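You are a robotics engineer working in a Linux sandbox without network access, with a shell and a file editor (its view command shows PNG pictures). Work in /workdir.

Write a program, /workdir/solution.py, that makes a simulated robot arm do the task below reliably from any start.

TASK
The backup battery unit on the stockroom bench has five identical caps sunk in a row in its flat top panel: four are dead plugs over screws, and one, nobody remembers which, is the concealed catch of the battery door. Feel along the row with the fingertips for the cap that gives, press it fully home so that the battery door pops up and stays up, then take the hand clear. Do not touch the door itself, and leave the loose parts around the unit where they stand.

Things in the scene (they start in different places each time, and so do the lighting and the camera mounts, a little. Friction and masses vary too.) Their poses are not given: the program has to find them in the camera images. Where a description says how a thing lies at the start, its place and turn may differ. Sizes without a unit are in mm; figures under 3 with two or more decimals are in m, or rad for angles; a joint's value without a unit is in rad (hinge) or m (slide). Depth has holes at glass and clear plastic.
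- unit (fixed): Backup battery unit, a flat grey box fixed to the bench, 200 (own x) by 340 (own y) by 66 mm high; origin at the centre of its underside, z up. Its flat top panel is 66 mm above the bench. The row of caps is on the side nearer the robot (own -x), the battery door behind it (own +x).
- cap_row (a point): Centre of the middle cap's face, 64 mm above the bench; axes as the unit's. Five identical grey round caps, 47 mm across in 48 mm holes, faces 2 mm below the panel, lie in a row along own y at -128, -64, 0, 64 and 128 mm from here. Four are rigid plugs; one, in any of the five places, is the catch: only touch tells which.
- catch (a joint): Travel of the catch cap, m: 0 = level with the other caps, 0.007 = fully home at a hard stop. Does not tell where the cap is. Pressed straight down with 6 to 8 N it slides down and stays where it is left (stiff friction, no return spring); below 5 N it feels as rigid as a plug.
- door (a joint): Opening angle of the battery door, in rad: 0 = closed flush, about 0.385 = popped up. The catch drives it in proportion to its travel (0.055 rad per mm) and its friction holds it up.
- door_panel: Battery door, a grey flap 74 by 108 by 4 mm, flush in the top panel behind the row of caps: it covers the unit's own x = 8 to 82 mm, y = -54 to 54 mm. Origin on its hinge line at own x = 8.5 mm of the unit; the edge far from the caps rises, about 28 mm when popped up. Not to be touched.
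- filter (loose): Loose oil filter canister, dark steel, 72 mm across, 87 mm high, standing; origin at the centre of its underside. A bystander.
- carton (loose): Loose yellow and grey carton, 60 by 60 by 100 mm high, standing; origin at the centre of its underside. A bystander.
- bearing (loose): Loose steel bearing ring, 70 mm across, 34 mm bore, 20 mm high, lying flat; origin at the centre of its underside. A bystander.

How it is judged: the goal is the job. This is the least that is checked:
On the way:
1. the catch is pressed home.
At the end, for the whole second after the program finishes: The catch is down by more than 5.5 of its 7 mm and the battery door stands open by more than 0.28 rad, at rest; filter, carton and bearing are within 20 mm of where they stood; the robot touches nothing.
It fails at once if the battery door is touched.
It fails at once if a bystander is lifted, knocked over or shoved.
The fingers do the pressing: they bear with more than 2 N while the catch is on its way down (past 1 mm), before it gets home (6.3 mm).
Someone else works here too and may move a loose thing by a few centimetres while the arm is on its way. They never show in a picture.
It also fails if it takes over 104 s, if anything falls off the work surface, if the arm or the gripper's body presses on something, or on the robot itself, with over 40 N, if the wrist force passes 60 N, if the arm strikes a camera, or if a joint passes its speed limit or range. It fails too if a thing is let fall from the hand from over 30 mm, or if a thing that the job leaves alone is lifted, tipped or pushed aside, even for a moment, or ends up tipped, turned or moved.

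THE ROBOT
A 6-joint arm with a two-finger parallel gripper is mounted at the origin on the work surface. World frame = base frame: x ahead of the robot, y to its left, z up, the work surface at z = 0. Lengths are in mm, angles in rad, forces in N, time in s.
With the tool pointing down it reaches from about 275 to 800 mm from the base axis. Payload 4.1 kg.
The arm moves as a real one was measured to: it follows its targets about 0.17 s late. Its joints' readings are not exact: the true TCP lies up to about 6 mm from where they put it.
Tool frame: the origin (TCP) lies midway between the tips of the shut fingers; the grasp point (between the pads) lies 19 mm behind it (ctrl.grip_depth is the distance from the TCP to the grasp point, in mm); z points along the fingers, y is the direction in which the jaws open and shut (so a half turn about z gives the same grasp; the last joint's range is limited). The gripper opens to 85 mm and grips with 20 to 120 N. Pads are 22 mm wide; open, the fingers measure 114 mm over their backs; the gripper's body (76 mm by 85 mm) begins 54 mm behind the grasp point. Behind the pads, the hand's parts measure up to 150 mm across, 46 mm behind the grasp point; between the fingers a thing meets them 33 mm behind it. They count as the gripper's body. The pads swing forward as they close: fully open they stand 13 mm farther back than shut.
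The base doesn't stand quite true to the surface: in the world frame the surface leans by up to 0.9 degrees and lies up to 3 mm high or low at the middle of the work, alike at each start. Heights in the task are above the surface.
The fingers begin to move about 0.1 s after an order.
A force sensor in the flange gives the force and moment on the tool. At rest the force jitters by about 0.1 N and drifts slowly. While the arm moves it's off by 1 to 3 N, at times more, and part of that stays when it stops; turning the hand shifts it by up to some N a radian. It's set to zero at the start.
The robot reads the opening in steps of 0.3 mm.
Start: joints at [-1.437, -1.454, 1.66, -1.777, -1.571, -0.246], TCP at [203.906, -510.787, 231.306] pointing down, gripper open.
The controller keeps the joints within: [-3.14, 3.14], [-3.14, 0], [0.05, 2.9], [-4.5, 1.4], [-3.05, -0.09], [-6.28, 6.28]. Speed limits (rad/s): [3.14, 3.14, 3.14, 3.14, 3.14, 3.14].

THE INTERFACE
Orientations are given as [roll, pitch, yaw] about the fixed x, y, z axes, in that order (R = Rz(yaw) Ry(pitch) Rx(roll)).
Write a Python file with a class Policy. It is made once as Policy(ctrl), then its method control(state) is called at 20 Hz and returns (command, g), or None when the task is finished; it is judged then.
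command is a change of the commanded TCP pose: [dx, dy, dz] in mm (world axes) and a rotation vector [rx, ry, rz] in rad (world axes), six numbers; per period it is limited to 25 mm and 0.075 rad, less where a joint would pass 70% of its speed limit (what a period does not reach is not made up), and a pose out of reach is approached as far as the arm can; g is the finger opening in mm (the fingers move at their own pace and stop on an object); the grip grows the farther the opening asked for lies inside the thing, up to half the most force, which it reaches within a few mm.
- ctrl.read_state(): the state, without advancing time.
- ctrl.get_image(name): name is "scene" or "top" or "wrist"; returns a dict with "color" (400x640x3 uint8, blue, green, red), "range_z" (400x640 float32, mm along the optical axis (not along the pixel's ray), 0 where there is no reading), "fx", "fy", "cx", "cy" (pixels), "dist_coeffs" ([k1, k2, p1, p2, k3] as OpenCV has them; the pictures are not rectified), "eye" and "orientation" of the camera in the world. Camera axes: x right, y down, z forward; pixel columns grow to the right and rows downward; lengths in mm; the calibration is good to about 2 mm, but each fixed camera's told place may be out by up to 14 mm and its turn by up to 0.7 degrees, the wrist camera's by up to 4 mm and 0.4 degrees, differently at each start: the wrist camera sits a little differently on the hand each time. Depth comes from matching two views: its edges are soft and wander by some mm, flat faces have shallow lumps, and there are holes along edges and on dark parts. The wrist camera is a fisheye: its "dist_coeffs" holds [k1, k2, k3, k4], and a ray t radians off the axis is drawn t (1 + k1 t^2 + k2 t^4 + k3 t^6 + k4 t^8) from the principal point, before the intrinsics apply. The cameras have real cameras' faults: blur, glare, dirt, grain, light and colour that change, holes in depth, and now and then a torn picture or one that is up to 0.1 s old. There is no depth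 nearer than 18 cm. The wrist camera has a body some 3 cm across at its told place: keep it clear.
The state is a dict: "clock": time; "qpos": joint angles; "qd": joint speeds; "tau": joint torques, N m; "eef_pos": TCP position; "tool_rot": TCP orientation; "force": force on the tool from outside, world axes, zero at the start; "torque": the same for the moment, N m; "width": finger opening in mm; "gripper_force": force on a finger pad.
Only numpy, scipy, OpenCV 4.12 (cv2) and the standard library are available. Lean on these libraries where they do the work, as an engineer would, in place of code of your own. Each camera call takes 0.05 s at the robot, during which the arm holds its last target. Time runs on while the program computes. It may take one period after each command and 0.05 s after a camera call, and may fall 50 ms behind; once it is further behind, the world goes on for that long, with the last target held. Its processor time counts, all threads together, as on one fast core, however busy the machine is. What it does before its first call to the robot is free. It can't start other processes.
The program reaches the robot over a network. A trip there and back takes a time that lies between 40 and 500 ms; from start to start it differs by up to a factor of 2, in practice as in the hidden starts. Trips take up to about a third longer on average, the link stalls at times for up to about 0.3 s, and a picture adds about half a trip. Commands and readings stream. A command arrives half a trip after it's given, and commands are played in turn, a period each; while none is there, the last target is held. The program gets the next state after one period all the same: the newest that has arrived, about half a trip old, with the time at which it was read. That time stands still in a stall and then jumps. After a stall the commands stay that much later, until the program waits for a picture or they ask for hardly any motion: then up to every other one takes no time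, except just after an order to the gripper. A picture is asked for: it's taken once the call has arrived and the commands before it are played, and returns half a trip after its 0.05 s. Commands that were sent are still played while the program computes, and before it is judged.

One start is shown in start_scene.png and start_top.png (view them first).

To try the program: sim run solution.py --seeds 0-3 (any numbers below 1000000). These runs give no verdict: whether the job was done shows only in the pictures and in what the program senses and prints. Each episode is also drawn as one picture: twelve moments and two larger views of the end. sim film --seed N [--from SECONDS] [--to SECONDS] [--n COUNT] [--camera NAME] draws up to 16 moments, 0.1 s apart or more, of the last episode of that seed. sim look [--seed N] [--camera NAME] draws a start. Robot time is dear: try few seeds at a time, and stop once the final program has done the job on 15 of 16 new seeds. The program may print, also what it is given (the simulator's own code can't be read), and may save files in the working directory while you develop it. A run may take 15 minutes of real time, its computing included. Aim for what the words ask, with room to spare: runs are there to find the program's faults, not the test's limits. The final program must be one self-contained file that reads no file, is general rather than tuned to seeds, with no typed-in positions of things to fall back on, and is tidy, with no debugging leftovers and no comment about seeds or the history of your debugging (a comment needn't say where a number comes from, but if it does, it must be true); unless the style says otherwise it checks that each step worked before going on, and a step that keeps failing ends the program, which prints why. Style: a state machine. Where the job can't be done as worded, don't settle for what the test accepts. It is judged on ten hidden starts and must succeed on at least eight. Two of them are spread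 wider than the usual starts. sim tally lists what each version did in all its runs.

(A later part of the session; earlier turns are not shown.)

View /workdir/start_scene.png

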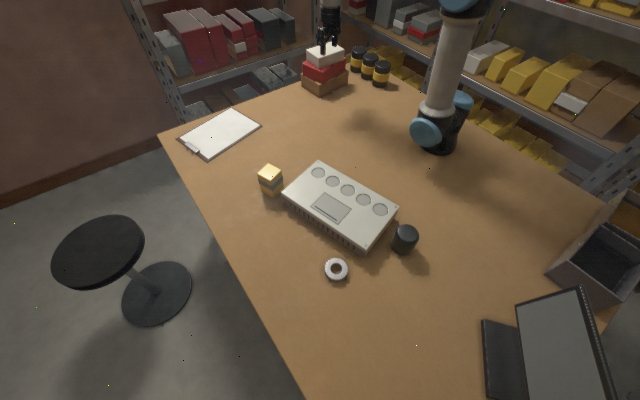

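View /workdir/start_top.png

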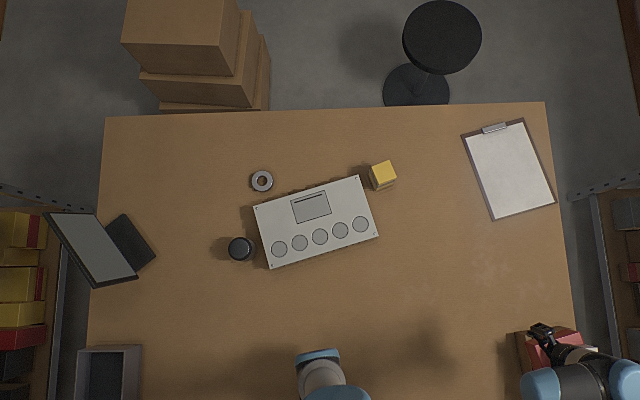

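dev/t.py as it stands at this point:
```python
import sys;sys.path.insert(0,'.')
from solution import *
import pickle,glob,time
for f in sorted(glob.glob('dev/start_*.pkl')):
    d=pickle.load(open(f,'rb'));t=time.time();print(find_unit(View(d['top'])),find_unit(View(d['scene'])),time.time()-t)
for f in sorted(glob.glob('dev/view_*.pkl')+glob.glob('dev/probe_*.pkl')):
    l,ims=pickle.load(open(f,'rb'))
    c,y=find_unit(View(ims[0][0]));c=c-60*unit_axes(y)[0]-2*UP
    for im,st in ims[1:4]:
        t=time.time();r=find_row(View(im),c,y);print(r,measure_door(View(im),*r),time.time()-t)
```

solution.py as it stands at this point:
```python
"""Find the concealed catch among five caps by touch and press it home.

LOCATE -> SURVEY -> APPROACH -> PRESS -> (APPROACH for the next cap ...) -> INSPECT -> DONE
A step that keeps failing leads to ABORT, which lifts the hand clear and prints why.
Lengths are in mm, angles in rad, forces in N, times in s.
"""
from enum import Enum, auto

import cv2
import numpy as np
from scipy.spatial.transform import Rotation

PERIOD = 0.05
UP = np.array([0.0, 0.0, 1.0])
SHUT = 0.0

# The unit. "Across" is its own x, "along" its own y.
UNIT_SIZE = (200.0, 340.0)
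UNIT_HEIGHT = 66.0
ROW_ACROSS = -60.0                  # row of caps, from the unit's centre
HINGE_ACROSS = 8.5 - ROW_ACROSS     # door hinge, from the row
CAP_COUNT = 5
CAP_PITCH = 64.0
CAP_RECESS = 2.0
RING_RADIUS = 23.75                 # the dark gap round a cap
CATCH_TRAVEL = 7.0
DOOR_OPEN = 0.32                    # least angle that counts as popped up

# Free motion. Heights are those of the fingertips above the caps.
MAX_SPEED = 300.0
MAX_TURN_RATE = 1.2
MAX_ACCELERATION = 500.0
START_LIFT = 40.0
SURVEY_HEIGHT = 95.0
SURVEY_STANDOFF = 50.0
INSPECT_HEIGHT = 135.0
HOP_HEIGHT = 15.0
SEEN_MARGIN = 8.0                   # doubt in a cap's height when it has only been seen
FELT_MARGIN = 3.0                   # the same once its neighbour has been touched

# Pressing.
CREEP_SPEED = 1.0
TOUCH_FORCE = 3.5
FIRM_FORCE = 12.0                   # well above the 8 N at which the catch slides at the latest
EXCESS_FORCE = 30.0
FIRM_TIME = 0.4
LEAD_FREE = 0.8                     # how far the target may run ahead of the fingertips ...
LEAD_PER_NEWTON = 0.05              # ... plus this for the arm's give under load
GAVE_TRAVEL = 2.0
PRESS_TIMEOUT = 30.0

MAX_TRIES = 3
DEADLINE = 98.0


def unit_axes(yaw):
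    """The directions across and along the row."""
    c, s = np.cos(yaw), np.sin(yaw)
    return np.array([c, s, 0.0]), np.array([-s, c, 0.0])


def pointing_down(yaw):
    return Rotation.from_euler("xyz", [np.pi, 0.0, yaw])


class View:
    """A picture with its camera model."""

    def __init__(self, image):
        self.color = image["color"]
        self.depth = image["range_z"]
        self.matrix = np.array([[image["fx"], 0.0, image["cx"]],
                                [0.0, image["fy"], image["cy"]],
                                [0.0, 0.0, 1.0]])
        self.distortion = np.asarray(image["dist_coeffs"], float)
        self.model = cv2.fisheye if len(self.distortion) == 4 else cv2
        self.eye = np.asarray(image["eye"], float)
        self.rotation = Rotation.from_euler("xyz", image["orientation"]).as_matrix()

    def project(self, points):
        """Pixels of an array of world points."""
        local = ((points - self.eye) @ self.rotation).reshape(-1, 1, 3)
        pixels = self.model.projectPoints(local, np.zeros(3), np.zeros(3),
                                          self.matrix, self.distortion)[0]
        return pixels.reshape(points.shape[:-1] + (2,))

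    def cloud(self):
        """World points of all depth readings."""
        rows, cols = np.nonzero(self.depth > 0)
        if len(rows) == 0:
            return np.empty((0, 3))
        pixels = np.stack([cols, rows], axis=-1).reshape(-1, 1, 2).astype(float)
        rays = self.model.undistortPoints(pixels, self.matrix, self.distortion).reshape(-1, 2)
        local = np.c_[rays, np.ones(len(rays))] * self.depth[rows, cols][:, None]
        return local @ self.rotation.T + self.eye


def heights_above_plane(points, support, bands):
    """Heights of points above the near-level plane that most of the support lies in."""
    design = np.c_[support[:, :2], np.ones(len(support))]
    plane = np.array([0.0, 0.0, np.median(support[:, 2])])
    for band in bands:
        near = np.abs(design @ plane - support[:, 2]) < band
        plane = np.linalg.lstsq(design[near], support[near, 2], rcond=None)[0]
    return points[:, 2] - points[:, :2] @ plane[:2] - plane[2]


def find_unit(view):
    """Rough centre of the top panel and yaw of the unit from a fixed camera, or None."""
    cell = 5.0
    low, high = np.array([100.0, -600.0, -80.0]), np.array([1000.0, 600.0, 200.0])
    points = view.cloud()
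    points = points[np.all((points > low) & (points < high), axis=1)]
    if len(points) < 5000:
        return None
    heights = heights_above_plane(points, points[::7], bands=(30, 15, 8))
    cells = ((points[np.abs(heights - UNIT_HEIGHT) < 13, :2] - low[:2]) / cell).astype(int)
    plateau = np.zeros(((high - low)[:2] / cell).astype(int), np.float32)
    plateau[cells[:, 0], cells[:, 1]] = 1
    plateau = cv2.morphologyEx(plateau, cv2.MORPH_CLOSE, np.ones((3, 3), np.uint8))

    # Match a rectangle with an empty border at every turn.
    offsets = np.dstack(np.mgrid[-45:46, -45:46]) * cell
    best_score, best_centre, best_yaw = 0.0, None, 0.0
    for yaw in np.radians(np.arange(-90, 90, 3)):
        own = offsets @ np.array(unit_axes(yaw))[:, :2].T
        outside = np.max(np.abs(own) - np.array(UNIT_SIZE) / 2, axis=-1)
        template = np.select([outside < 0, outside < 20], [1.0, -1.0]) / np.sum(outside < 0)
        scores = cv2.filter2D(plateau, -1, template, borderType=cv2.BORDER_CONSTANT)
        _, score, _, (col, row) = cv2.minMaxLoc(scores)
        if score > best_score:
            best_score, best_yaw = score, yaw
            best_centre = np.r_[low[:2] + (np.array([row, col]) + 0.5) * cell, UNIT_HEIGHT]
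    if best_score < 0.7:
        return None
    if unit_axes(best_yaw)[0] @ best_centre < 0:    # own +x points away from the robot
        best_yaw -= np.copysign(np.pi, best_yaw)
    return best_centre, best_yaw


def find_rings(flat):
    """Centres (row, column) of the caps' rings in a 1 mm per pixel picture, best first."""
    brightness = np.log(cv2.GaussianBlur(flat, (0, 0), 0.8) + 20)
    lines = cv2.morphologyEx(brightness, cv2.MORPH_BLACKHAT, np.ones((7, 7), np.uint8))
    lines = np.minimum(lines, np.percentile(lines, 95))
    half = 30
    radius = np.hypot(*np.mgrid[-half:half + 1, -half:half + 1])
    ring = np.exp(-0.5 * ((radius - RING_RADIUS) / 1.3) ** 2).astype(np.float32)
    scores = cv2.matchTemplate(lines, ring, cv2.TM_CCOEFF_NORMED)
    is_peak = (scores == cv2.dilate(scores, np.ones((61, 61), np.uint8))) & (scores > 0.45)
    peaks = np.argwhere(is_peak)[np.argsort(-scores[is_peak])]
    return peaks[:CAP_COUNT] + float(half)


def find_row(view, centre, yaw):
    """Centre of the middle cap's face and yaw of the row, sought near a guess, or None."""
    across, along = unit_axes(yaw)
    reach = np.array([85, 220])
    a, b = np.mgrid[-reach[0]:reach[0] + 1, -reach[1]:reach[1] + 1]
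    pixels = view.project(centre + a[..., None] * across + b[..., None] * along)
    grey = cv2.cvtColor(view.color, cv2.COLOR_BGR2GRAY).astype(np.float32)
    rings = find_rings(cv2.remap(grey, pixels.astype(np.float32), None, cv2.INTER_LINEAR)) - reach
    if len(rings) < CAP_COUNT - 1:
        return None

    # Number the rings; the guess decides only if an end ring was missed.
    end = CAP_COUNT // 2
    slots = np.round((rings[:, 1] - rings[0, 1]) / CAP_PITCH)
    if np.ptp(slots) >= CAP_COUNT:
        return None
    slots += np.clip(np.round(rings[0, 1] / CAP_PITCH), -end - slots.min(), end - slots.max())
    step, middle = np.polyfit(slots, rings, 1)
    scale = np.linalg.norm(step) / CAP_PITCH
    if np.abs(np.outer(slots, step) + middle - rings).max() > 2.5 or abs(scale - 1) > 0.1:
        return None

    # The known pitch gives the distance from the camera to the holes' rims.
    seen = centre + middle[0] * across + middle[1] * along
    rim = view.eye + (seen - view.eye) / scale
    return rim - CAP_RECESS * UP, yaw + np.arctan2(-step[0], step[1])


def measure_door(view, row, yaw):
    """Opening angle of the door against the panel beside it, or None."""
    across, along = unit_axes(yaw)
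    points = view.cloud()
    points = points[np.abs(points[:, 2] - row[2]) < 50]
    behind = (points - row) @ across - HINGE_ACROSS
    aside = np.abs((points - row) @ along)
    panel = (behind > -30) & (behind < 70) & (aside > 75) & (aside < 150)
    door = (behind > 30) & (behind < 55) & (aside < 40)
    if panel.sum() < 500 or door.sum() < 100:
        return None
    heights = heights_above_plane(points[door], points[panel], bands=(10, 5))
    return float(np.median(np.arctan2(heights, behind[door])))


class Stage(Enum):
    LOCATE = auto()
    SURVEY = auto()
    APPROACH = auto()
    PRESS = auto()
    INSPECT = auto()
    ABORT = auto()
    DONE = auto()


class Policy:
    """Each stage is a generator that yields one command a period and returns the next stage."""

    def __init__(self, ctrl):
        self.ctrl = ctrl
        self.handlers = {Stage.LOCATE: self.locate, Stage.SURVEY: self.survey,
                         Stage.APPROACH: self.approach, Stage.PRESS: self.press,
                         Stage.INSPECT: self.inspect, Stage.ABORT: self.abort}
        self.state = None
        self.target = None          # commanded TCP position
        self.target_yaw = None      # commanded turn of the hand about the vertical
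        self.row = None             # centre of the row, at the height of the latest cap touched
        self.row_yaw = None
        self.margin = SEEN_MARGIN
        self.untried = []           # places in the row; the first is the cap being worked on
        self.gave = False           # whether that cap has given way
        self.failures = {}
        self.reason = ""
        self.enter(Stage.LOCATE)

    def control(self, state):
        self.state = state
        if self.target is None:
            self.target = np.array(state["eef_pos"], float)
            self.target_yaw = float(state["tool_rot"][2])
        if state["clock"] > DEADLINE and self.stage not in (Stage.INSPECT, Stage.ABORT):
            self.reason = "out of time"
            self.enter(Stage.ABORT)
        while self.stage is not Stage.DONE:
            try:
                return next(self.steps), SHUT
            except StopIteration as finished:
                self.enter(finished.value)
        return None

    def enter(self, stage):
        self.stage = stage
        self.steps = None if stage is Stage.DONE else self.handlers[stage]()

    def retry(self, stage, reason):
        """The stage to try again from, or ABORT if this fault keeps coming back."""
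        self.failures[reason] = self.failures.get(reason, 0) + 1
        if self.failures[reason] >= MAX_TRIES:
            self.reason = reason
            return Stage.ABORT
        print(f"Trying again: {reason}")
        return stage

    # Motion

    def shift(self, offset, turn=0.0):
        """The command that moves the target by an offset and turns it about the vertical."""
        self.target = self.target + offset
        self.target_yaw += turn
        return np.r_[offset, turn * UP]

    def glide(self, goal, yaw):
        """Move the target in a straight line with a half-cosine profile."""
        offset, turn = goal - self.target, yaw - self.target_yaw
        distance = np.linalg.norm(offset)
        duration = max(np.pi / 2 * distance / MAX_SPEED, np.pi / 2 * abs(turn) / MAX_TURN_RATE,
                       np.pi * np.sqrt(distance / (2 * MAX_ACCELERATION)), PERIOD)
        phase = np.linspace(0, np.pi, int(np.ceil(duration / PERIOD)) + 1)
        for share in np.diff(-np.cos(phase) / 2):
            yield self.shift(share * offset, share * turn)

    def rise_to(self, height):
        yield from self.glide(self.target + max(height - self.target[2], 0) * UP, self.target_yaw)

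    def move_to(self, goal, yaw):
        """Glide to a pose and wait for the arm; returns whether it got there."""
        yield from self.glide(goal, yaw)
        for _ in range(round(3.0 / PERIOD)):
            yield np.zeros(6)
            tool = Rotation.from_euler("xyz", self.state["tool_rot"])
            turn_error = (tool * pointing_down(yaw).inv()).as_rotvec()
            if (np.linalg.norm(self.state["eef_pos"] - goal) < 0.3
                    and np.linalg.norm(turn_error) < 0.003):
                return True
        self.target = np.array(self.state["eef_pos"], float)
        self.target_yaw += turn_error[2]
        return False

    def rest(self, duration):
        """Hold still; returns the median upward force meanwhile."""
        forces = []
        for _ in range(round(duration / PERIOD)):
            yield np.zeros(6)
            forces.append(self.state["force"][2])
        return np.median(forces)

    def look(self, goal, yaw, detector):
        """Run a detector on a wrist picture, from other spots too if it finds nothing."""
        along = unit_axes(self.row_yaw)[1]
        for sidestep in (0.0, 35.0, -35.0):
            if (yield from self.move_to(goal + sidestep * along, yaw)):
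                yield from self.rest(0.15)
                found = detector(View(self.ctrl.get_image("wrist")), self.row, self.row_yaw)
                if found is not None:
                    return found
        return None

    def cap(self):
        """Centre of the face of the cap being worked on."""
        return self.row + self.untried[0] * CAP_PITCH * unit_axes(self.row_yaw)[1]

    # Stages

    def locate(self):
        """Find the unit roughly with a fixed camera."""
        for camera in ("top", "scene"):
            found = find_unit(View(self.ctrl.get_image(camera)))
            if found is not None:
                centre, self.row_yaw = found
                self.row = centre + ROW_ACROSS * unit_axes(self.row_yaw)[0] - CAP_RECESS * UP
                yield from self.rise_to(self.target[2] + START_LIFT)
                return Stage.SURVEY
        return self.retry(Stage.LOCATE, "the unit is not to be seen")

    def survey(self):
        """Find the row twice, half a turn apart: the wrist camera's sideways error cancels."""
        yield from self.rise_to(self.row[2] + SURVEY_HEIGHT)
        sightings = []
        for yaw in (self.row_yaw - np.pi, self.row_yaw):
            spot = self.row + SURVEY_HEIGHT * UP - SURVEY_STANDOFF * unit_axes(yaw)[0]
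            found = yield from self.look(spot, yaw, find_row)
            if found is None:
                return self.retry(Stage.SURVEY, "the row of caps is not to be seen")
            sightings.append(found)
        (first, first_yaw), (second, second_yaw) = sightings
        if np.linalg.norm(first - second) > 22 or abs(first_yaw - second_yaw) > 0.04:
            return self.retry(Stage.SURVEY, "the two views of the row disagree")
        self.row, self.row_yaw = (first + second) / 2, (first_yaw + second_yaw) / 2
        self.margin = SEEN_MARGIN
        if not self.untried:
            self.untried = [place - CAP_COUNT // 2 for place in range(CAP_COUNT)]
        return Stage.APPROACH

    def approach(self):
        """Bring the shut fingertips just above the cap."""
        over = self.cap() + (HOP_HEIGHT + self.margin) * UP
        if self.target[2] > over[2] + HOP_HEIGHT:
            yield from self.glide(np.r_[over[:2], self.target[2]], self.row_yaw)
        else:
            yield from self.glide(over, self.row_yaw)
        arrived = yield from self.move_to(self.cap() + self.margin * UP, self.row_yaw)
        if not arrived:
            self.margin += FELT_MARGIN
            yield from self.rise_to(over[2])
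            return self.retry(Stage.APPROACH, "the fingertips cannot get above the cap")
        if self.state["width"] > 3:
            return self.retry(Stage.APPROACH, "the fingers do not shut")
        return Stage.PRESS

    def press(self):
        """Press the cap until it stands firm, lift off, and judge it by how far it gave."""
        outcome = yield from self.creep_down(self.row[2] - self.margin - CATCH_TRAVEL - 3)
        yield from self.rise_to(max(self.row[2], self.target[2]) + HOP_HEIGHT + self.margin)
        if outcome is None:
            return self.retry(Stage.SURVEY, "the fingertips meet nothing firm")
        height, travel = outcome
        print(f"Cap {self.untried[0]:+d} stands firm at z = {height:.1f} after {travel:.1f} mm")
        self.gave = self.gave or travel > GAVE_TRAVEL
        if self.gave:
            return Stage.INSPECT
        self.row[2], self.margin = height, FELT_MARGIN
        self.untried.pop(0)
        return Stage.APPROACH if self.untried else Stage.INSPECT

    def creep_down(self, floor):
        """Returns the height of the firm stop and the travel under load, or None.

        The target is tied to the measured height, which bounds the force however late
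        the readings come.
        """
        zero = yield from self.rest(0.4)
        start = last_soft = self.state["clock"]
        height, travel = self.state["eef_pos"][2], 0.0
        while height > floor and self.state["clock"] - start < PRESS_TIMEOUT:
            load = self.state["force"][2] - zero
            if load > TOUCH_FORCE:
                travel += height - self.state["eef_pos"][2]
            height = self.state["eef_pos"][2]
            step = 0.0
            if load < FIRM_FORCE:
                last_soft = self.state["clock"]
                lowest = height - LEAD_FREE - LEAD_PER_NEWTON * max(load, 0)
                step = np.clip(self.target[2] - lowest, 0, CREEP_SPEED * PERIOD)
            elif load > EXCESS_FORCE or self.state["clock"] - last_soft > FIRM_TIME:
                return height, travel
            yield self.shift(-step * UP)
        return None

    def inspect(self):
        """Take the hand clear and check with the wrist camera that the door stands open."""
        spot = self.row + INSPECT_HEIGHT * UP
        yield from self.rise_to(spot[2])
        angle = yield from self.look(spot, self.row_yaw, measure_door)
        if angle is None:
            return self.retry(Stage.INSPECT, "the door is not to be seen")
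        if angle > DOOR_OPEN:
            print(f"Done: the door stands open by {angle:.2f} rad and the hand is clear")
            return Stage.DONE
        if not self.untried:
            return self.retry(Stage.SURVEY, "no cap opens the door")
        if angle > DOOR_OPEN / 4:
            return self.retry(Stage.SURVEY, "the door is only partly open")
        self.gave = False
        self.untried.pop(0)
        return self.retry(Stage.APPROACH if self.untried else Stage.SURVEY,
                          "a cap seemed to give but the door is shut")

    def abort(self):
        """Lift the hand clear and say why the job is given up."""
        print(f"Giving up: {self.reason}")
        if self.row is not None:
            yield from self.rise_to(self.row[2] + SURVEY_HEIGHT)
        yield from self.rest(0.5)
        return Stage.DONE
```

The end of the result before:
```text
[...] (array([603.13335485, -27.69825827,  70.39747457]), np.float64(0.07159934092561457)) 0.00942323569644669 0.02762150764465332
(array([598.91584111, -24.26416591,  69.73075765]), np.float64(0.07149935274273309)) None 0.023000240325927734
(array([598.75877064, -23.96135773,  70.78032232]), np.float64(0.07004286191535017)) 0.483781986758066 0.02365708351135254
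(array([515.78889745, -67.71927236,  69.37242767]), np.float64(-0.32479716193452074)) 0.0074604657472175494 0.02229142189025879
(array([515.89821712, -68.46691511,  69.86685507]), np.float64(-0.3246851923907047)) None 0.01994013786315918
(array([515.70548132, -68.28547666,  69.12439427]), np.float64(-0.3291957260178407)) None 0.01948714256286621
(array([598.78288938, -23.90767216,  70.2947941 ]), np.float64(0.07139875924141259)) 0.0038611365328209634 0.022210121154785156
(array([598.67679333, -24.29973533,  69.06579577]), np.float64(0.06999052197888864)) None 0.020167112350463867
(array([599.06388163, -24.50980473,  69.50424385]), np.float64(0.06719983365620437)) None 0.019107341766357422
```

```bash
cd /workdir; cat > dev/t2.py <<'E'
import sys;sys.path.insert(0,'.')
from solution import *
import pickle,glob,time
l,ims=pickle.load(open(glob.glob('dev/probe_*.pkl')[0],'rb'))
c,y=find_unit(View(ims[0][0]));c=c-60*unit_axes(y)[0]-2*UP
v=View(ims[3][0]);row,yaw=find_row(v,c,y)
across, along = unit_axes(yaw)
P=v.cloud();P=P[abs(P[:,2]-row[2])<50]
b=(P-row)@across-68.5;a=abs((P-row)@along)
pan=(b>-30)&(b<70)&(a>75)&(a<150)
h=heights_above_plane(P,P[pan],(10,5))
for x in range(-30,90,5):
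    k=(abs(b-x)<2.5)&(a<40); print(x,k.sum(),np.round(np.median(h[k]),1) if k.any() else None, round(max(x,0)*np.tan(.385),1))
d=cv2.applyColorMap(np.clip((v.depth-170)*1.5,0,255).astype(np.uint8),cv2.COLORMAP_JET);d[v.depth==0]=0
cv2.imwrite('dev/o.png',np.hstack([d,v.color]))
E
python3 dev/t2.py
```

View /workdir/dev/o.png

```text
-30 196 -0.1 0.0
-25 232 -0.0 0.0
-20 232 0.2 0.0
-15 230 0.0 0.0
-10 235 0.1 0.0
-5 238 2.3 0.0
0 249 4.3 0.0
5 255 6.3 2.0
10 256 8.2 4.1
15 288 10.5 6.1
20 266 12.5 8.1
25 285 14.7 10.1
30 285 16.7 12.2
35 286 18.5 14.2
40 224 20.1 16.2
45 14 20.4 18.2
50 0 None 20.3
55 0 None 22.3
60 0 None 24.3
65 6 9.6 26.3
70 76 3.8 28.4
75 179 0.0 30.4
80 119 -0.6 32.4
85 29 -8.0 34.4
```

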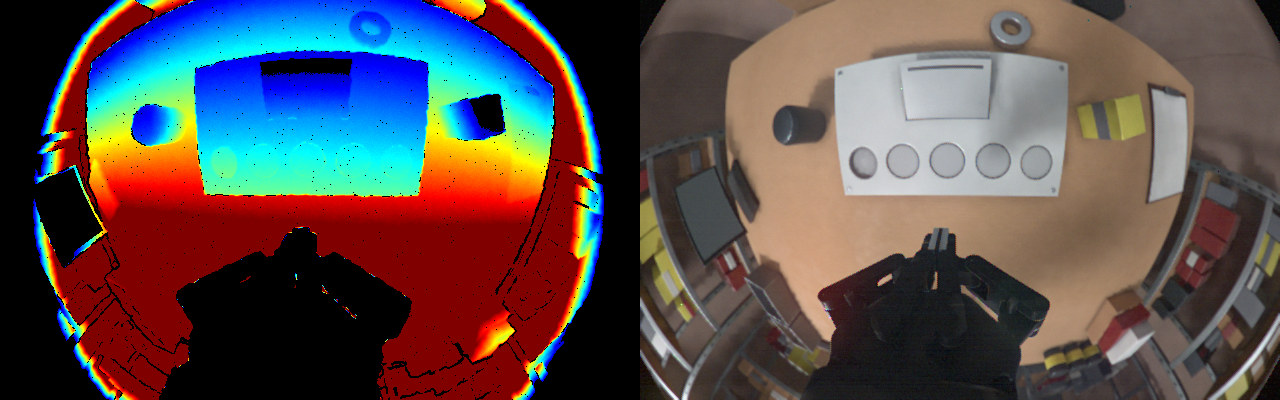

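```bash
cd /workdir; python3 - <<'E'
s=open('solution.py').read()
s=s.replace("ROW_ACROSS = -60.0 ","ROW_ACROSS = -50.0 ")
s=s.replace("door = (behind > 30) & (behind < 55) & (aside < 40)","door = (behind > 10) & (behind < 55) & (aside < 40)")
s=s.replace("door.sum() < 100","door.sum() < 500")
s=s.replace("    return float(np.median(np.arctan2(heights, behind[door])))","    return float(np.arctan(np.polyfit(behind[door], heights, 1)[0]))")
open('solution.py','w').write(s)
E
python3 dev/t.py | tail -9; sim run solution.py --seeds 2-5
```

```text
(array([603.13335485, -27.69825827,  70.39747457]), np.float64(0.07159934092561457)) 0.0028558227697670596 0.0265350341796875
(array([598.91584111, -24.26416591,  69.73075765]), np.float64(0.07149935274273309)) -0.016267076401492164 0.021851062774658203
(array([598.75877064, -23.96135773,  70.78032232]), np.float64(0.07004286191535017)) 0.3842383441591363 0.022265195846557617
(array([515.78889745, -67.71927236,  69.37242767]), np.float64(-0.32479716193452074)) 0.0005924995599612895 0.02333688735961914
(array([515.89821712, -68.46691511,  69.86685507]), np.float64(-0.3246851923907047)) None 0.019476890563964844
(array([515.70548132, -68.28547666,  69.12439427]), np.float64(-0.3291957260178407)) None 0.018435955047607422
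(array([598.78288938, -23.90767216,  70.2947941 ]), np.float64(0.07139875924141259)) 0.0017333838392238168 0.02279353141784668
(array([598.67679333, -24.29973533,  69.06579577]), np.float64(0.06999052197888864)) None 0.027394533157348633
(array([599.06388163, -24.50980473,  69.50424385]), np.float64(0.06719983365620437)) None 0.01921367645263672
seed 2: ran (68.16 s, 0.17 s of it while the program computed)
  peaks (forces smoothed over 0.04 s; joint_speed as a share of its limit): {'wrist_N': 29.15, 'joint_speed': 0.53}
  printed:
    Cap -2 stands firm at z = 69.9 after 0.2 mm
    Cap -1 stands firm at z = 69.2 after 0.2 mm
    Cap +0 stands firm at z = 68.5 after 0.2 mm
    Cap +1 stands firm at z = 67.9 after 0.2 mm
    Cap +2 stands firm at z = 60.2 after 7.4 mm
    Done: the door stands open by 0.39 rad and the hand is clear
seed 3: ran (63.83 s, 0.17 s of it while the program computed)
  peaks (forces smoothed over 0.04 s; joint_speed as a share of its limit): {'wrist_N': 29.63, 'joint_speed': 0.5}
  printed:
    Cap -2 stands firm at z = 71.3 after 0.2 mm
    Cap -1 stands firm at z = 70.2 after 0.2 mm
    Cap +0 stands firm at z = 69.1 after 0.2 mm
    Cap +1 stands firm at z = 61.0 after 7.3 mm
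    Done: the door stands open by 0.40 rad and the hand is clear
seed 4: ran (67.67 s, 0.18 s of it while the program computed)
  peaks (forces smoothed over 0.04 s; joint_speed as a share of its limit): {'wrist_N': 29.45, 'joint_speed': 0.5}
  printed:
    Cap -2 stands firm at z = 68.9 after 0.2 mm
    Cap -1 stands firm at z = 68.1 after 0.2 mm
    Cap +0 stands firm at z = 67.5 after 0.2 mm
    Cap +1 stands firm at z = 66.9 after 0.2 mm
    Cap +2 stands firm at z = 59.3 after 7.4 mm
    Done: the door stands open by 0.40 rad and the hand is clear
seed 5: ran (64.8 s, 0.18 s of it while the program computed)
  peaks (forces smoothed over 0.04 s; joint_speed as a share of its limit): {'wrist_N': 28.09, 'joint_speed': 0.5}
  printed:
    Cap -2 stands firm at z = 68.8 after 0.3 mm
    Cap -1 stands firm at z = 67.9 after 0.2 mm
    Cap +0 stands firm at z = 67.0 after 0.2 mm
    Cap +1 stands firm at z = 66.2 after 0.3 mm
    Cap +2 stands firm at z = 58.3 after 7.3 mm
    Done: the door stands open by 0.39 rad and the hand is clear
seed 2 drawn, picture: /workdir/pics/film_13_2.png
seed 3 drawn, picture: /workdir/pics/film_13_3.png
seed 4 drawn, picture: /workdir/pics/film_13_4.png
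seed 5 drawn, picture: /workdir/pics/film_13_5.png
4 run
```

View /workdir/pics/film_13_4.png

```bash
cd /workdir; sim film --seed 4 --from 12 --to 62 --n 12 --camera wrist
```

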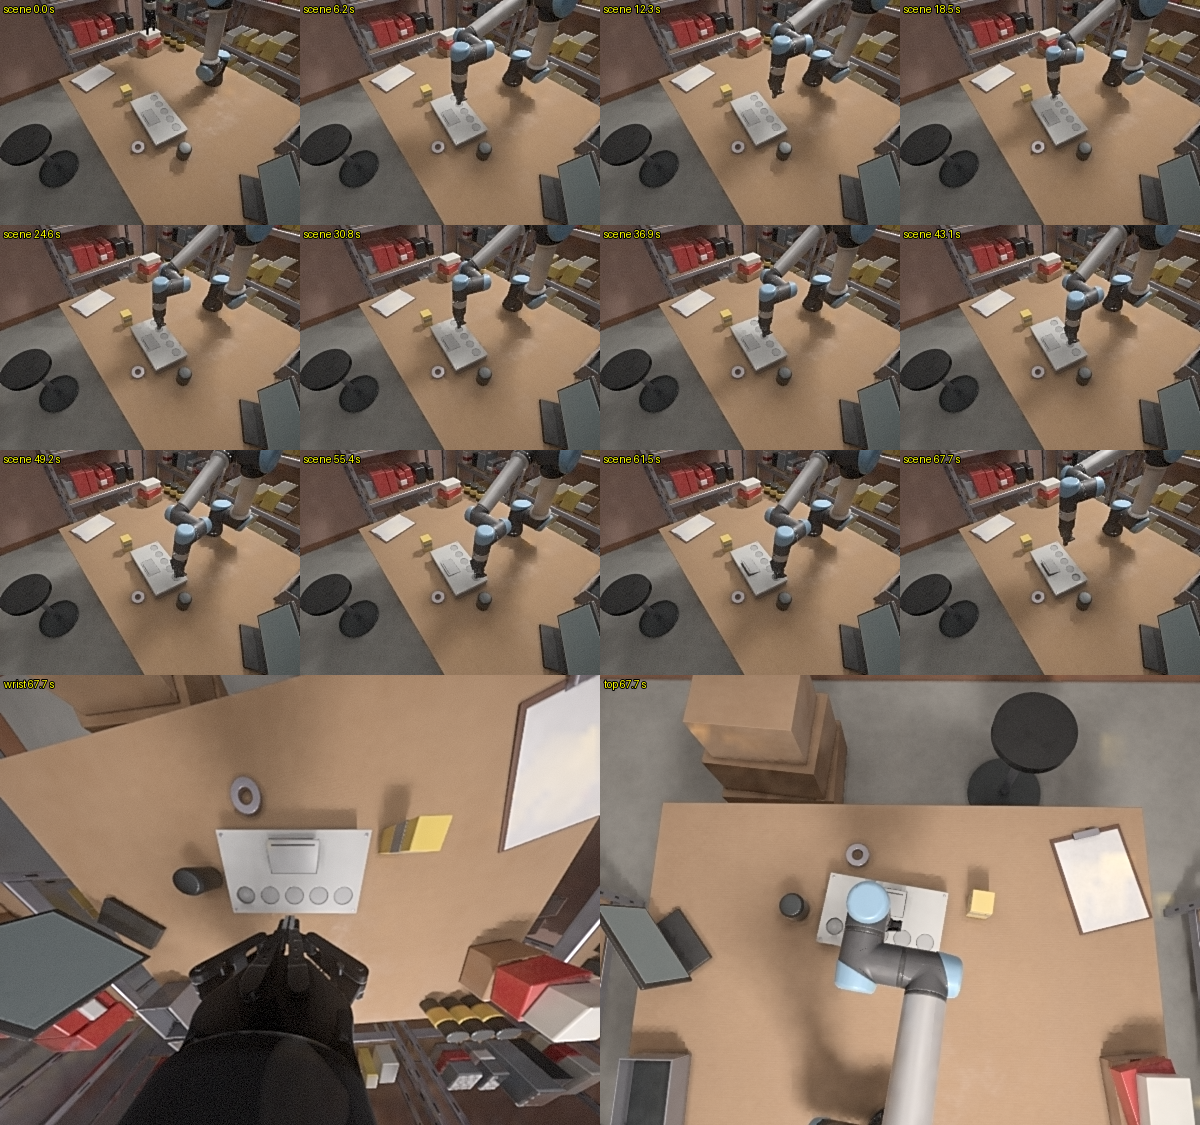

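```text
picture: /workdir/pics/part_0_4.png
```

View /workdir/pics/part_0_4.png

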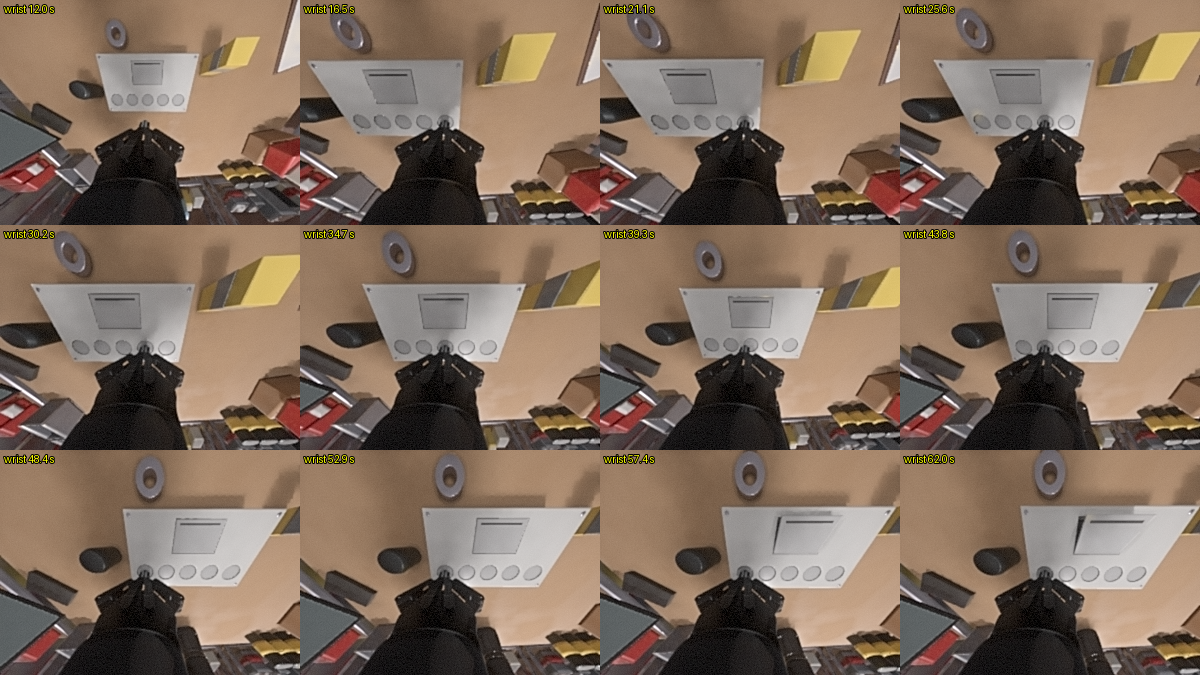

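```bash
cd /workdir; sim run solution.py --seeds 1001-1004; sim run solution.py --seeds 52001-52004
```

```text
seed 1001: ran (57.91 s, 0.18 s of it while the program computed)
  peaks (forces smoothed over 0.04 s; joint_speed as a share of its limit): {'wrist_N': 27.32, 'joint_speed': 0.53}
  printed:
    Cap -2 stands firm at z = 70.5 after 0.2 mm
    Cap -1 stands firm at z = 69.8 after 0.2 mm
    Cap +0 stands firm at z = 69.2 after 0.3 mm
    Cap +1 stands firm at z = 61.4 after 7.4 mm
    Done: the door stands open by 0.39 rad and the hand is clear
seed 1002: ran (46.43 s, 0.18 s of it while the program computed)
  peaks (forces smoothed over 0.04 s; joint_speed as a share of its limit): {'wrist_N': 29.22, 'joint_speed': 0.54}
  printed:
    Cap -2 stands firm at z = 69.7 after 0.2 mm
    Cap -1 stands firm at z = 61.7 after 7.4 mm
    Done: the door stands open by 0.38 rad and the hand is clear
seed 1003: ran (58.79 s, 0.18 s of it while the program computed)
  peaks (forces smoothed over 0.04 s; joint_speed as a share of its limit): {'wrist_N': 25.36, 'joint_speed': 0.51}
  printed:
    Cap -2 stands firm at z = 71.5 after 0.2 mm
    Cap -1 stands firm at z = 70.4 after 0.2 mm
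    Cap +0 stands firm at z = 69.4 after 0.2 mm
    Cap +1 stands firm at z = 61.2 after 7.4 mm
    Done: the door stands open by 0.39 rad and the hand is clear
seed 1004: ran (55.52 s, 0.17 s of it while the program computed)
  peaks (forces smoothed over 0.04 s; joint_speed as a share of its limit): {'wrist_N': 38.06, 'joint_speed': 0.54}
  printed:
    Cap -2 stands firm at z = 68.1 after 0.2 mm
    Cap -1 stands firm at z = 67.7 after 0.2 mm
    Cap +0 stands firm at z = 60.1 after 7.4 mm
    Done: the door stands open by 0.39 rad and the hand is clear
seed 1001 drawn, picture: /workdir/pics/film_17_1001.png
seed 1002 drawn, picture: /workdir/pics/film_17_1002.png
seed 1003 drawn, picture: /workdir/pics/film_17_1003.png
seed 1004 drawn, picture: /workdir/pics/film_17_1004.png
4 run
seed 52001: ran (73.58 s, 0.17 s of it while the program computed)
  peaks (forces smoothed over 0.04 s; joint_speed as a share of its limit): {'wrist_N': 22.92, 'joint_speed': 0.44}
  printed:
    Cap -2 stands firm at z = 71.7 after 0.2 mm
    Cap -1 stands firm at z = 70.7 after 0.3 mm
    Cap +0 stands firm at z = 69.8 after 0.2 mm
    Cap +1 stands firm at z = 68.9 after 0.2 mm
    Cap +2 stands firm at z = 60.9 after 7.3 mm
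    Done: the door stands open by 0.39 rad and the hand is clear
seed 52002: ran (51.63 s, 0.17 s of it while the program computed)
  peaks (forces smoothed over 0.04 s; joint_speed as a share of its limit): {'wrist_N': 30.19, 'joint_speed': 0.47}
  printed:
    Cap -2 stands firm at z = 69.2 after 0.2 mm
    Cap -1 stands firm at z = 68.4 after 0.2 mm
    Cap +0 stands firm at z = 60.5 after 7.3 mm
    Done: the door stands open by 0.39 rad and the hand is clear
seed 52003: ran (44.68 s, 0.18 s of it while the program computed)
  peaks (forces smoothed over 0.04 s; joint_speed as a share of its limit): {'wrist_N': 26.52, 'joint_speed': 0.56}
  printed:
    Cap -2 stands firm at z = 69.6 after 0.2 mm
    Cap -1 stands firm at z = 61.8 after 7.4 mm
    Done: the door stands open by 0.39 rad and the hand is clear
seed 52004: ran (40.53 s, 0.17 s of it while the program computed)
  peaks (forces smoothed over 0.04 s; joint_speed as a share of its limit): {'wrist_N': 16.38, 'joint_speed': 0.4}
  printed:
    Cap -2 stands firm at z = 65.8 after 7.3 mm
    Done: the door stands open by 0.38 rad and the hand is clear
seed 52001 drawn, picture: /workdir/pics/film_21_52001.png
seed 52002 drawn, picture: /workdir/pics/film_21_52002.png
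seed 52003 drawn, picture: /workdir/pics/film_21_52003.png
seed 52004 drawn, picture: /workdir/pics/film_21_52004.png
4 run
```

```bash
cd /workdir; (cat solution.py; cat <<'E'

import pickle
Base=Policy
class Policy(Base):
    log=[]
    def control(self,st):
        r=super().control(st)
        self.log.append(np.r_[st['clock'],self.target,st['eef_pos'],st['force'],self.stage.value])
        if r is None:
            print(self.row,self.row_yaw)
            pickle.dump(np.array(self.log),open('/workdir/dev/log_%d.pkl'%self.row[0],'wb'))
        return r
E
) > dev/logged.py; sim run dev/logged.py --seeds 1004;  sim run dev/logged.py --seeds 52004
cat > dev/l.py <<'E'
import pickle,glob,numpy as np
np.set_printoptions(precision=2,suppress=True,linewidth=150)
for f in sorted(glob.glob('dev/log_*.pkl')):
    l=pickle.load(open(f,'rb'));print(f)
    k=l[:,9]>9.5
    idx=np.nonzero(k)[0]
    for seg in np.split(idx,np.nonzero(np.diff(idx)>10)[0]+1):
        i=seg[np.argmax(l[seg,9])]; zmin=l[seg[0]-10:seg[-1],3].min()
        print(' r',np.hypot(*l[i,4:6]).round(),'F',l[i,7:10]-l[seg[0]-40,7:10],'lead',(l[i,6]-zmin).round(2),'K',(l[i,9]/(l[i,6]-zmin)).round(1))
    print(l[seg[0]-16:seg[-1]+3:2][:,[0,3,6,7,8,9]])
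E
python3 dev/l.py
```

```text
seed 1004: ran (55.52 s, 0.17 s of it while the program computed)
  peaks (forces smoothed over 0.04 s; joint_speed as a share of its limit): {'wrist_N': 38.06, 'joint_speed': 0.54}
  printed:
    Cap -2 stands firm at z = 68.1 after 0.2 mm
    Cap -1 stands firm at z = 67.7 after 0.2 mm
    Cap +0 stands firm at z = 60.1 after 7.4 mm
    Done: the door stands open by 0.39 rad and the hand is clear
    [430.51545742 -43.83275575  67.66627875] -0.4787745547005686
seed 1004 drawn, picture: /workdir/pics/film_22_1004.png
1 run
seed 52004: ran (40.53 s, 0.17 s of it while the program computed)
  peaks (forces smoothed over 0.04 s; joint_speed as a share of its limit): {'wrist_N': 16.38, 'joint_speed': 0.4}
  printed:
    Cap -2 stands firm at z = 65.8 after 7.3 mm
    Done: the door stands open by 0.38 rad and the hand is clear
    [636.78426263 -64.34860457  71.8912411 ] 0.44658547949516586
seed 52004 drawn, picture: /workdir/pics/film_23_52004.png
1 run
dev/log_430.pkl
 r 404.0 F [-14.9   11.1   34.16] lead 0.85 K 39.7
 r 414.0 F [-17.06   7.63  33.17] lead 0.87 K 38.2
 r 433.0 F [-11.1    2.76  22.36] lead 0.87 K 32.0
[[ 49.02  60.05  61.04  -0.98   3.2    5.35]
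 [ 49.16  59.95  60.91  -1.06   3.07   4.95]
 [ 49.27  59.85  60.81  -0.87   3.02   5.31]
 [ 49.37  59.75  60.71  -1.     3.13   5.32]
 [ 49.39  59.65  60.69  -1.07   2.57   5.16]
 [ 49.48  59.57  60.6   -0.76   2.78   5.18]
 [ 49.62  59.47  60.48  -0.62   2.73   5.05]
 [ 49.74  59.37  60.37  -1.77   3.07   7.07]
 [ 49.86  59.27  60.33  -3.19   3.49   9.67]
 [ 49.96  59.17  60.29  -3.74   3.78  11.08]
 [ 50.06  59.12  60.25  -4.94   3.83  13.21]
 [ 50.15  59.12  60.21  -5.73   4.25  15.39]
 [ 50.25  59.12  60.17  -7.14   4.91  17.63]
 [ 50.37  59.12  60.12  -8.04   4.85  20.26]
 [ 50.43  61.23  60.1   -8.85   5.19  21.58]
 [ 50.53  66.88  60.07  -9.71   5.73  24.02]
 [ 50.66  74.28  60.02 -11.24   5.8   26.19]
 [ 50.71  81.09  60.   -11.63   6.32  26.92]
 [ 50.81  85.13  59.99 -11.79   6.01  27.37]
 [ 50.95  86.26  59.99 -11.98   6.28  27.61]
 [ 51.01  90.95  60.02 -10.76   5.79  25.19]
 [ 51.11  99.95  60.49   0.29   1.63   0.38]]
dev/log_636.pkl
 r 715.0 F [-5.72  1.63  9.02] lead 1.32 K 11.4
[[32.75 65.09 66.18 -0.92  0.64  5.74]
 [32.85 65.01 66.08 -1.41  0.95  5.71]
 [32.97 64.91 66.01 -1.61  0.7   6.07]
 [33.1  64.82 65.98 -1.99  1.26  7.16]
 [33.21 64.77 65.96 -2.43  1.22  7.56]
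 [33.28 64.72 65.95 -2.5   1.19  8.35]
 [33.38 64.69 65.93 -3.01  1.59  8.68]
 [33.51 64.65 65.91 -3.37  1.47  9.05]
 [33.58 64.61 65.9  -3.2   1.35  9.75]
 [33.73 64.53 65.85 -4.01  2.08 11.05]
 [33.81 64.47 65.85 -4.44  1.82 11.55]
 [33.91 64.44 65.83 -4.52  1.91 11.83]
 [34.02 64.44 65.82 -5.05  2.   12.2 ]
 [34.08 64.44 65.82 -4.85  1.87 12.38]
 [34.14 64.44 65.81 -4.93  1.98 12.64]
 [34.32 65.05 65.79 -5.59  2.43 13.73]
 [34.42 69.69 65.77 -6.01  2.26 14.48]
 [34.48 77.5  65.77 -6.12  2.4  14.39]
 [34.58 85.99 65.76 -6.32  2.47 14.58]
 [34.72 92.47 65.76 -6.48  2.36 14.8 ]
 [34.81 94.89 65.76 -6.4   2.41 15.02]
 [34.92 97.16 66.   -1.63  1.06  4.48]]
```

```bash
cd /workdir; python3 - <<'E'
s=open('solution.py').read()
old=s[s.index("LEAD_FREE = "):s.index("GAVE_TRAVEL =")]
s=s.replace(old,"""LEAD_FORCE = 24.0                   # force that the target's lead may cause on a sudden stop
ARM_STIFFNESS = 17.3                # N/mm downward at STIFFNESS_REACH; falls with reach squared
STIFFNESS_REACH = 600.0
""")
s=s.replace("FELT_MARGIN = 3.0 ","FELT_MARGIN = 2.5 ")
s=s.replace("""        zero = yield from self.rest(0.4)
""","""        stiffness = ARM_STIFFNESS * (STIFFNESS_REACH / np.linalg.norm(self.target[:2])) ** 2
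        zero = yield from self.rest(0.4)
""")
s=s.replace("lowest = height - LEAD_FREE - LEAD_PER_NEWTON * max(load, 0)","lowest = height - (LEAD_FORCE + max(load, 0) / 2) / stiffness")
s=s.replace("PRESS_TIMEOUT = 30.0","PRESS_TIMEOUT = 40.0")
s=s.replace("# well above the 8 N at which the catch slides at the latest","# well above the 6 to 8 N at which the catch slides")
open('solution.py','w').write(s)
E
sim run solution.py --seeds 1004; sim run solution.py --seeds 7001-7004
```

```text
seed 1004: ran (59.12 s, 0.17 s of it while the program computed)
  peaks (forces smoothed over 0.04 s; joint_speed as a share of its limit): {'wrist_N': 29.67, 'joint_speed': 0.54}
  printed:
    Cap -2 stands firm at z = 68.1 after 0.2 mm
    Cap -1 stands firm at z = 67.7 after 0.2 mm
    Cap +0 stands firm at z = 60.2 after 7.3 mm
    Done: the door stands open by 0.39 rad and the hand is clear
seed 1004 drawn, picture: /workdir/pics/film_24_1004.png
1 run
seed 7001: ran (42.41 s, 0.17 s of it while the program computed)
  peaks (forces smoothed over 0.04 s; joint_speed as a share of its limit): {'wrist_N': 27.19, 'joint_speed': 0.46}
  printed:
    Cap -2 stands firm at z = 68.7 after 0.2 mm
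    Cap -1 stands firm at z = 60.6 after 7.3 mm
    Done: the door stands open by 0.39 rad and the hand is clear
seed 7002: ran (43.08 s, 0.17 s of it while the program computed)
  peaks (forces smoothed over 0.04 s; joint_speed as a share of its limit): {'wrist_N': 29.32, 'joint_speed': 0.51}
  printed:
    Cap -2 stands firm at z = 68.0 after 0.2 mm
    Cap -1 stands firm at z = 60.3 after 7.4 mm
    Done: the door stands open by 0.40 rad and the hand is clear
seed 7003: ran (57.67 s, 0.16 s of it while the program computed)
  peaks (forces smoothed over 0.04 s; joint_speed as a share of its limit): {'wrist_N': 30.35, 'joint_speed': 0.53}
  printed:
    Cap -2 stands firm at z = 68.6 after 0.2 mm
    Cap -1 stands firm at z = 67.9 after 0.2 mm
    Cap +0 stands firm at z = 67.2 after 0.2 mm
    Cap +1 stands firm at z = 59.5 after 7.3 mm
    Done: the door stands open by 0.39 rad and the hand is clear
seed 7004: ran (59.76 s, 0.16 s of it while the program computed)
  peaks (forces smoothed over 0.04 s; joint_speed as a share of its limit): {'wrist_N': 21.99, 'joint_speed': 0.49}
  printed:
    Cap -2 stands firm at z = 69.7 after 0.2 mm
    Cap -1 stands firm at z = 69.1 after 0.2 mm
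    Cap +0 stands firm at z = 68.6 after 0.2 mm
    Cap +1 stands firm at z = 61.1 after 7.3 mm
    Done: the door stands open by 0.39 rad and the hand is clear
seed 7001 drawn, picture: /workdir/pics/film_28_7001.png
seed 7002 drawn, picture: /workdir/pics/film_28_7002.png
seed 7003 drawn, picture: /workdir/pics/film_28_7003.png
seed 7004 drawn, picture: /workdir/pics/film_28_7004.png
4 run
```

```bash
cd /workdir; for s in 7005-7008 310001-310004 880001-880004; do sim run solution.py --seeds $s | grep -v drawn; done; sim tally
python3 - <<'E'
import cv2,glob,numpy as np,os
fs=[f for f in sorted(glob.glob('/workdir/pics/film_*.png'),key=os.path.getmtime)][-16:]
t=[]
for f in fs:
    im=cv2.imread(f); a=im[0:225,0:300][60:200,80:240]; b=im[450:675,900:1200][60:200,80:240]; w=cv2.resize(im[725:975,110:490],(213,140))
    x=np.hstack([a,b,w]); cv2.putText(x,f.split('_')[-1][:-4],(2,135),0,.5,(255,255,255),1); t.append(x)
t+= [np.zeros_like(t[0])]*2
cv2.imwrite('/workdir/dev/o.png',np.vstack([np.hstack(t[i:i+3]) for i in range(0,18,3)]))
E
```

View /workdir/dev/o.png

```text
seed 7005: ran (48.28 s, 0.18 s of it while the program computed)
  peaks (forces smoothed over 0.04 s; joint_speed as a share of its limit): {'wrist_N': 30.09, 'joint_speed': 0.47}
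  printed:
    Cap -2 stands firm at z = 67.5 after 0.2 mm
    Cap -1 stands firm at z = 59.4 after 7.3 mm
    Done: the door stands open by 0.40 rad and the hand is clear
seed 7006: ran (48.8 s, 0.17 s of it while the program computed)
  peaks (forces smoothed over 0.04 s; joint_speed as a share of its limit): {'wrist_N': 29.79, 'joint_speed': 0.57}
  printed:
    Cap -2 stands firm at z = 68.7 after 0.2 mm
    Cap -1 stands firm at z = 60.9 after 7.3 mm
    Done: the door stands open by 0.39 rad and the hand is clear
seed 7007: ran (42.79 s, 0.17 s of it while the program computed)
  peaks (forces smoothed over 0.04 s; joint_speed as a share of its limit): {'wrist_N': 28.89, 'joint_speed': 0.5}
  printed:
    Cap -2 stands firm at z = 70.7 after 0.2 mm
    Cap -1 stands firm at z = 62.6 after 7.4 mm
    Done: the door stands open by 0.40 rad and the hand is clear
seed 7008: ran (44.97 s, 0.17 s of it while the program computed)
  peaks (forces smoothed over 0.04 s; joint_speed as a share of its limit): {'wrist_N': 25.48, 'joint_speed': 0.47}
  printed:
    Cap -2 stands firm at z = 70.9 after 0.2 mm
    Cap -1 stands firm at z = 63.0 after 7.3 mm
    Done: the door stands open by 0.39 rad and the hand is clear
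4 run
seed 310001: ran (64.38 s, 0.17 s of it while the program computed)
  peaks (forces smoothed over 0.04 s; joint_speed as a share of its limit): {'wrist_N': 27.32, 'joint_speed': 0.43}
  printed:
    Cap -2 stands firm at z = 70.0 after 0.2 mm
    Cap -1 stands firm at z = 68.9 after 0.2 mm
    Cap +0 stands firm at z = 67.9 after 0.2 mm
    Cap +1 stands firm at z = 59.8 after 7.3 mm
    Done: the door stands open by 0.38 rad and the hand is clear
seed 310002: ran (61.15 s, 0.18 s of it while the program computed)
  peaks (forces smoothed over 0.04 s; joint_speed as a share of its limit): {'wrist_N': 29.15, 'joint_speed': 0.45}
  printed:
    Cap -2 stands firm at z = 67.6 after 0.2 mm
    Cap -1 stands firm at z = 66.8 after 0.2 mm
    Cap +0 stands firm at z = 66.2 after 0.2 mm
    Cap +1 stands firm at z = 58.4 after 7.3 mm
    Done: the door stands open by 0.38 rad and the hand is clear
seed 310003: ran (66.76 s, 0.17 s of it while the program computed)
  peaks (forces smoothed over 0.04 s; joint_speed as a share of its limit): {'wrist_N': 25.02, 'joint_speed': 0.39}
  printed:
    Cap -2 stands firm at z = 72.5 after 0.3 mm
    Cap -1 stands firm at z = 71.2 after 0.3 mm
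    Cap +0 stands firm at z = 69.9 after 0.2 mm
    Cap +1 stands firm at z = 68.7 after 0.2 mm
    Cap +2 stands firm at z = 60.3 after 7.4 mm
    Done: the door stands open by 0.39 rad and the hand is clear
seed 310004: ran (61.32 s, 0.17 s of it while the program computed)
  peaks (forces smoothed over 0.04 s; joint_speed as a share of its limit): {'wrist_N': 30.56, 'joint_speed': 0.5}
  printed:
    Cap -2 stands firm at z = 67.7 after 0.2 mm
    Cap -1 stands firm at z = 66.9 after 0.3 mm
    Cap +0 stands firm at z = 66.1 after 0.2 mm
    Cap +1 stands firm at z = 58.3 after 7.3 mm
    Done: the door stands open by 0.39 rad and the hand is clear
4 run
seed 880001: ran (60.27 s, 0.17 s of it while the program computed)
  peaks (forces smoothed over 0.04 s; joint_speed as a share of its limit): {'wrist_N': 24.24, 'joint_speed': 0.5}
  printed:
    Cap -2 stands firm at z = 70.2 after 0.3 mm
    Cap -1 stands firm at z = 69.5 after 0.2 mm
    Cap +0 stands firm at z = 68.9 after 0.2 mm
    Cap +1 stands firm at z = 61.2 after 7.3 mm
    Done: the door stands open by 0.40 rad and the hand is clear
seed 880002: ran (70.11 s, 0.17 s of it while the program computed)
  peaks (forces smoothed over 0.04 s; joint_speed as a share of its limit): {'wrist_N': 29.99, 'joint_speed': 0.56}
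  printed:
    Cap -2 stands firm at z = 70.1 after 0.2 mm
    Cap -1 stands firm at z = 69.4 after 0.2 mm
    Cap +0 stands firm at z = 68.7 after 0.2 mm
    Cap +1 stands firm at z = 68.0 after 0.2 mm
    Cap +2 stands firm at z = 60.3 after 7.3 mm
    Done: the door stands open by 0.39 rad and the hand is clear
seed 880003: ran (39.26 s, 0.17 s of it while the program computed)
  peaks (forces smoothed over 0.04 s; joint_speed as a share of its limit): {'wrist_N': 24.5, 'joint_speed': 0.47}
  printed:
    Cap -2 stands firm at z = 61.7 after 7.3 mm
    Done: the door stands open by 0.39 rad and the hand is clear
seed 880004: ran (55.06 s, 0.17 s of it while the program computed)
  peaks (forces smoothed over 0.04 s; joint_speed as a share of its limit): {'wrist_N': 24.5, 'joint_speed': 0.47}
  printed:
    Cap -2 stands firm at z = 70.8 after 0.3 mm
    Cap -1 stands firm at z = 69.7 after 0.2 mm
    Cap +0 stands firm at z = 68.6 after 0.2 mm
    Cap +1 stands firm at z = 60.4 after 7.4 mm
    Done: the door stands open by 0.39 rad and the hand is clear
4 run
version 1, dev/grab.py: 6 runs, on seeds 0-5; peak wrist force 0 N, highest fall 0 mm, largest shift of a thing to be left alone 0 mm
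version 2, dev/view.py: 2 runs, on seeds 0-1; peak wrist force 1 N, highest fall 0 mm, largest shift of a thing to be left alone 0 mm
version 3, dev/probe.py: 1 runs, on seeds 1; peak wrist force 25 N, highest fall 0 mm, largest shift of a thing to be left alone 0 mm
version 4, solution.py: 12 runs, on seeds 2-5,1001-1004,52001-52004; peak wrist force 38 N, highest fall 0 mm, largest shift of a thing to be left alone 0 mm
version 5, dev/logged.py: 2 runs, on seeds 1004,52004; peak wrist force 38 N, highest fall 0 mm, largest shift of a thing to be left alone 0 mm
version 6, solution.py as it stands: 17 runs, on seeds 1004,7001-7008,310001-310004,880001-880004; peak wrist force 31 N, highest fall 0 mm, largest shift of a thing to be left alone 0 mm
```

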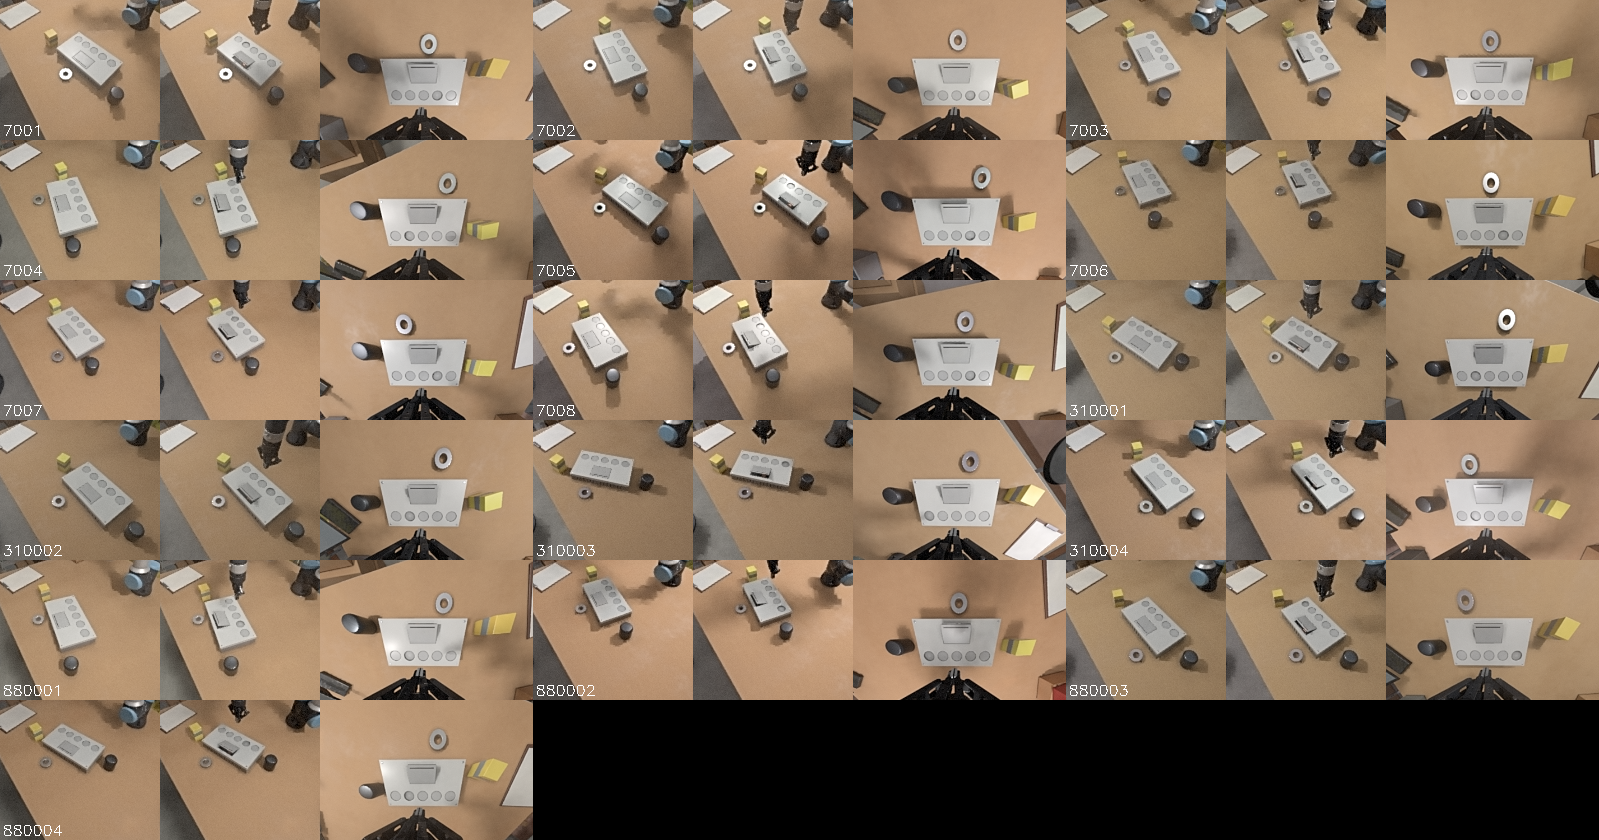

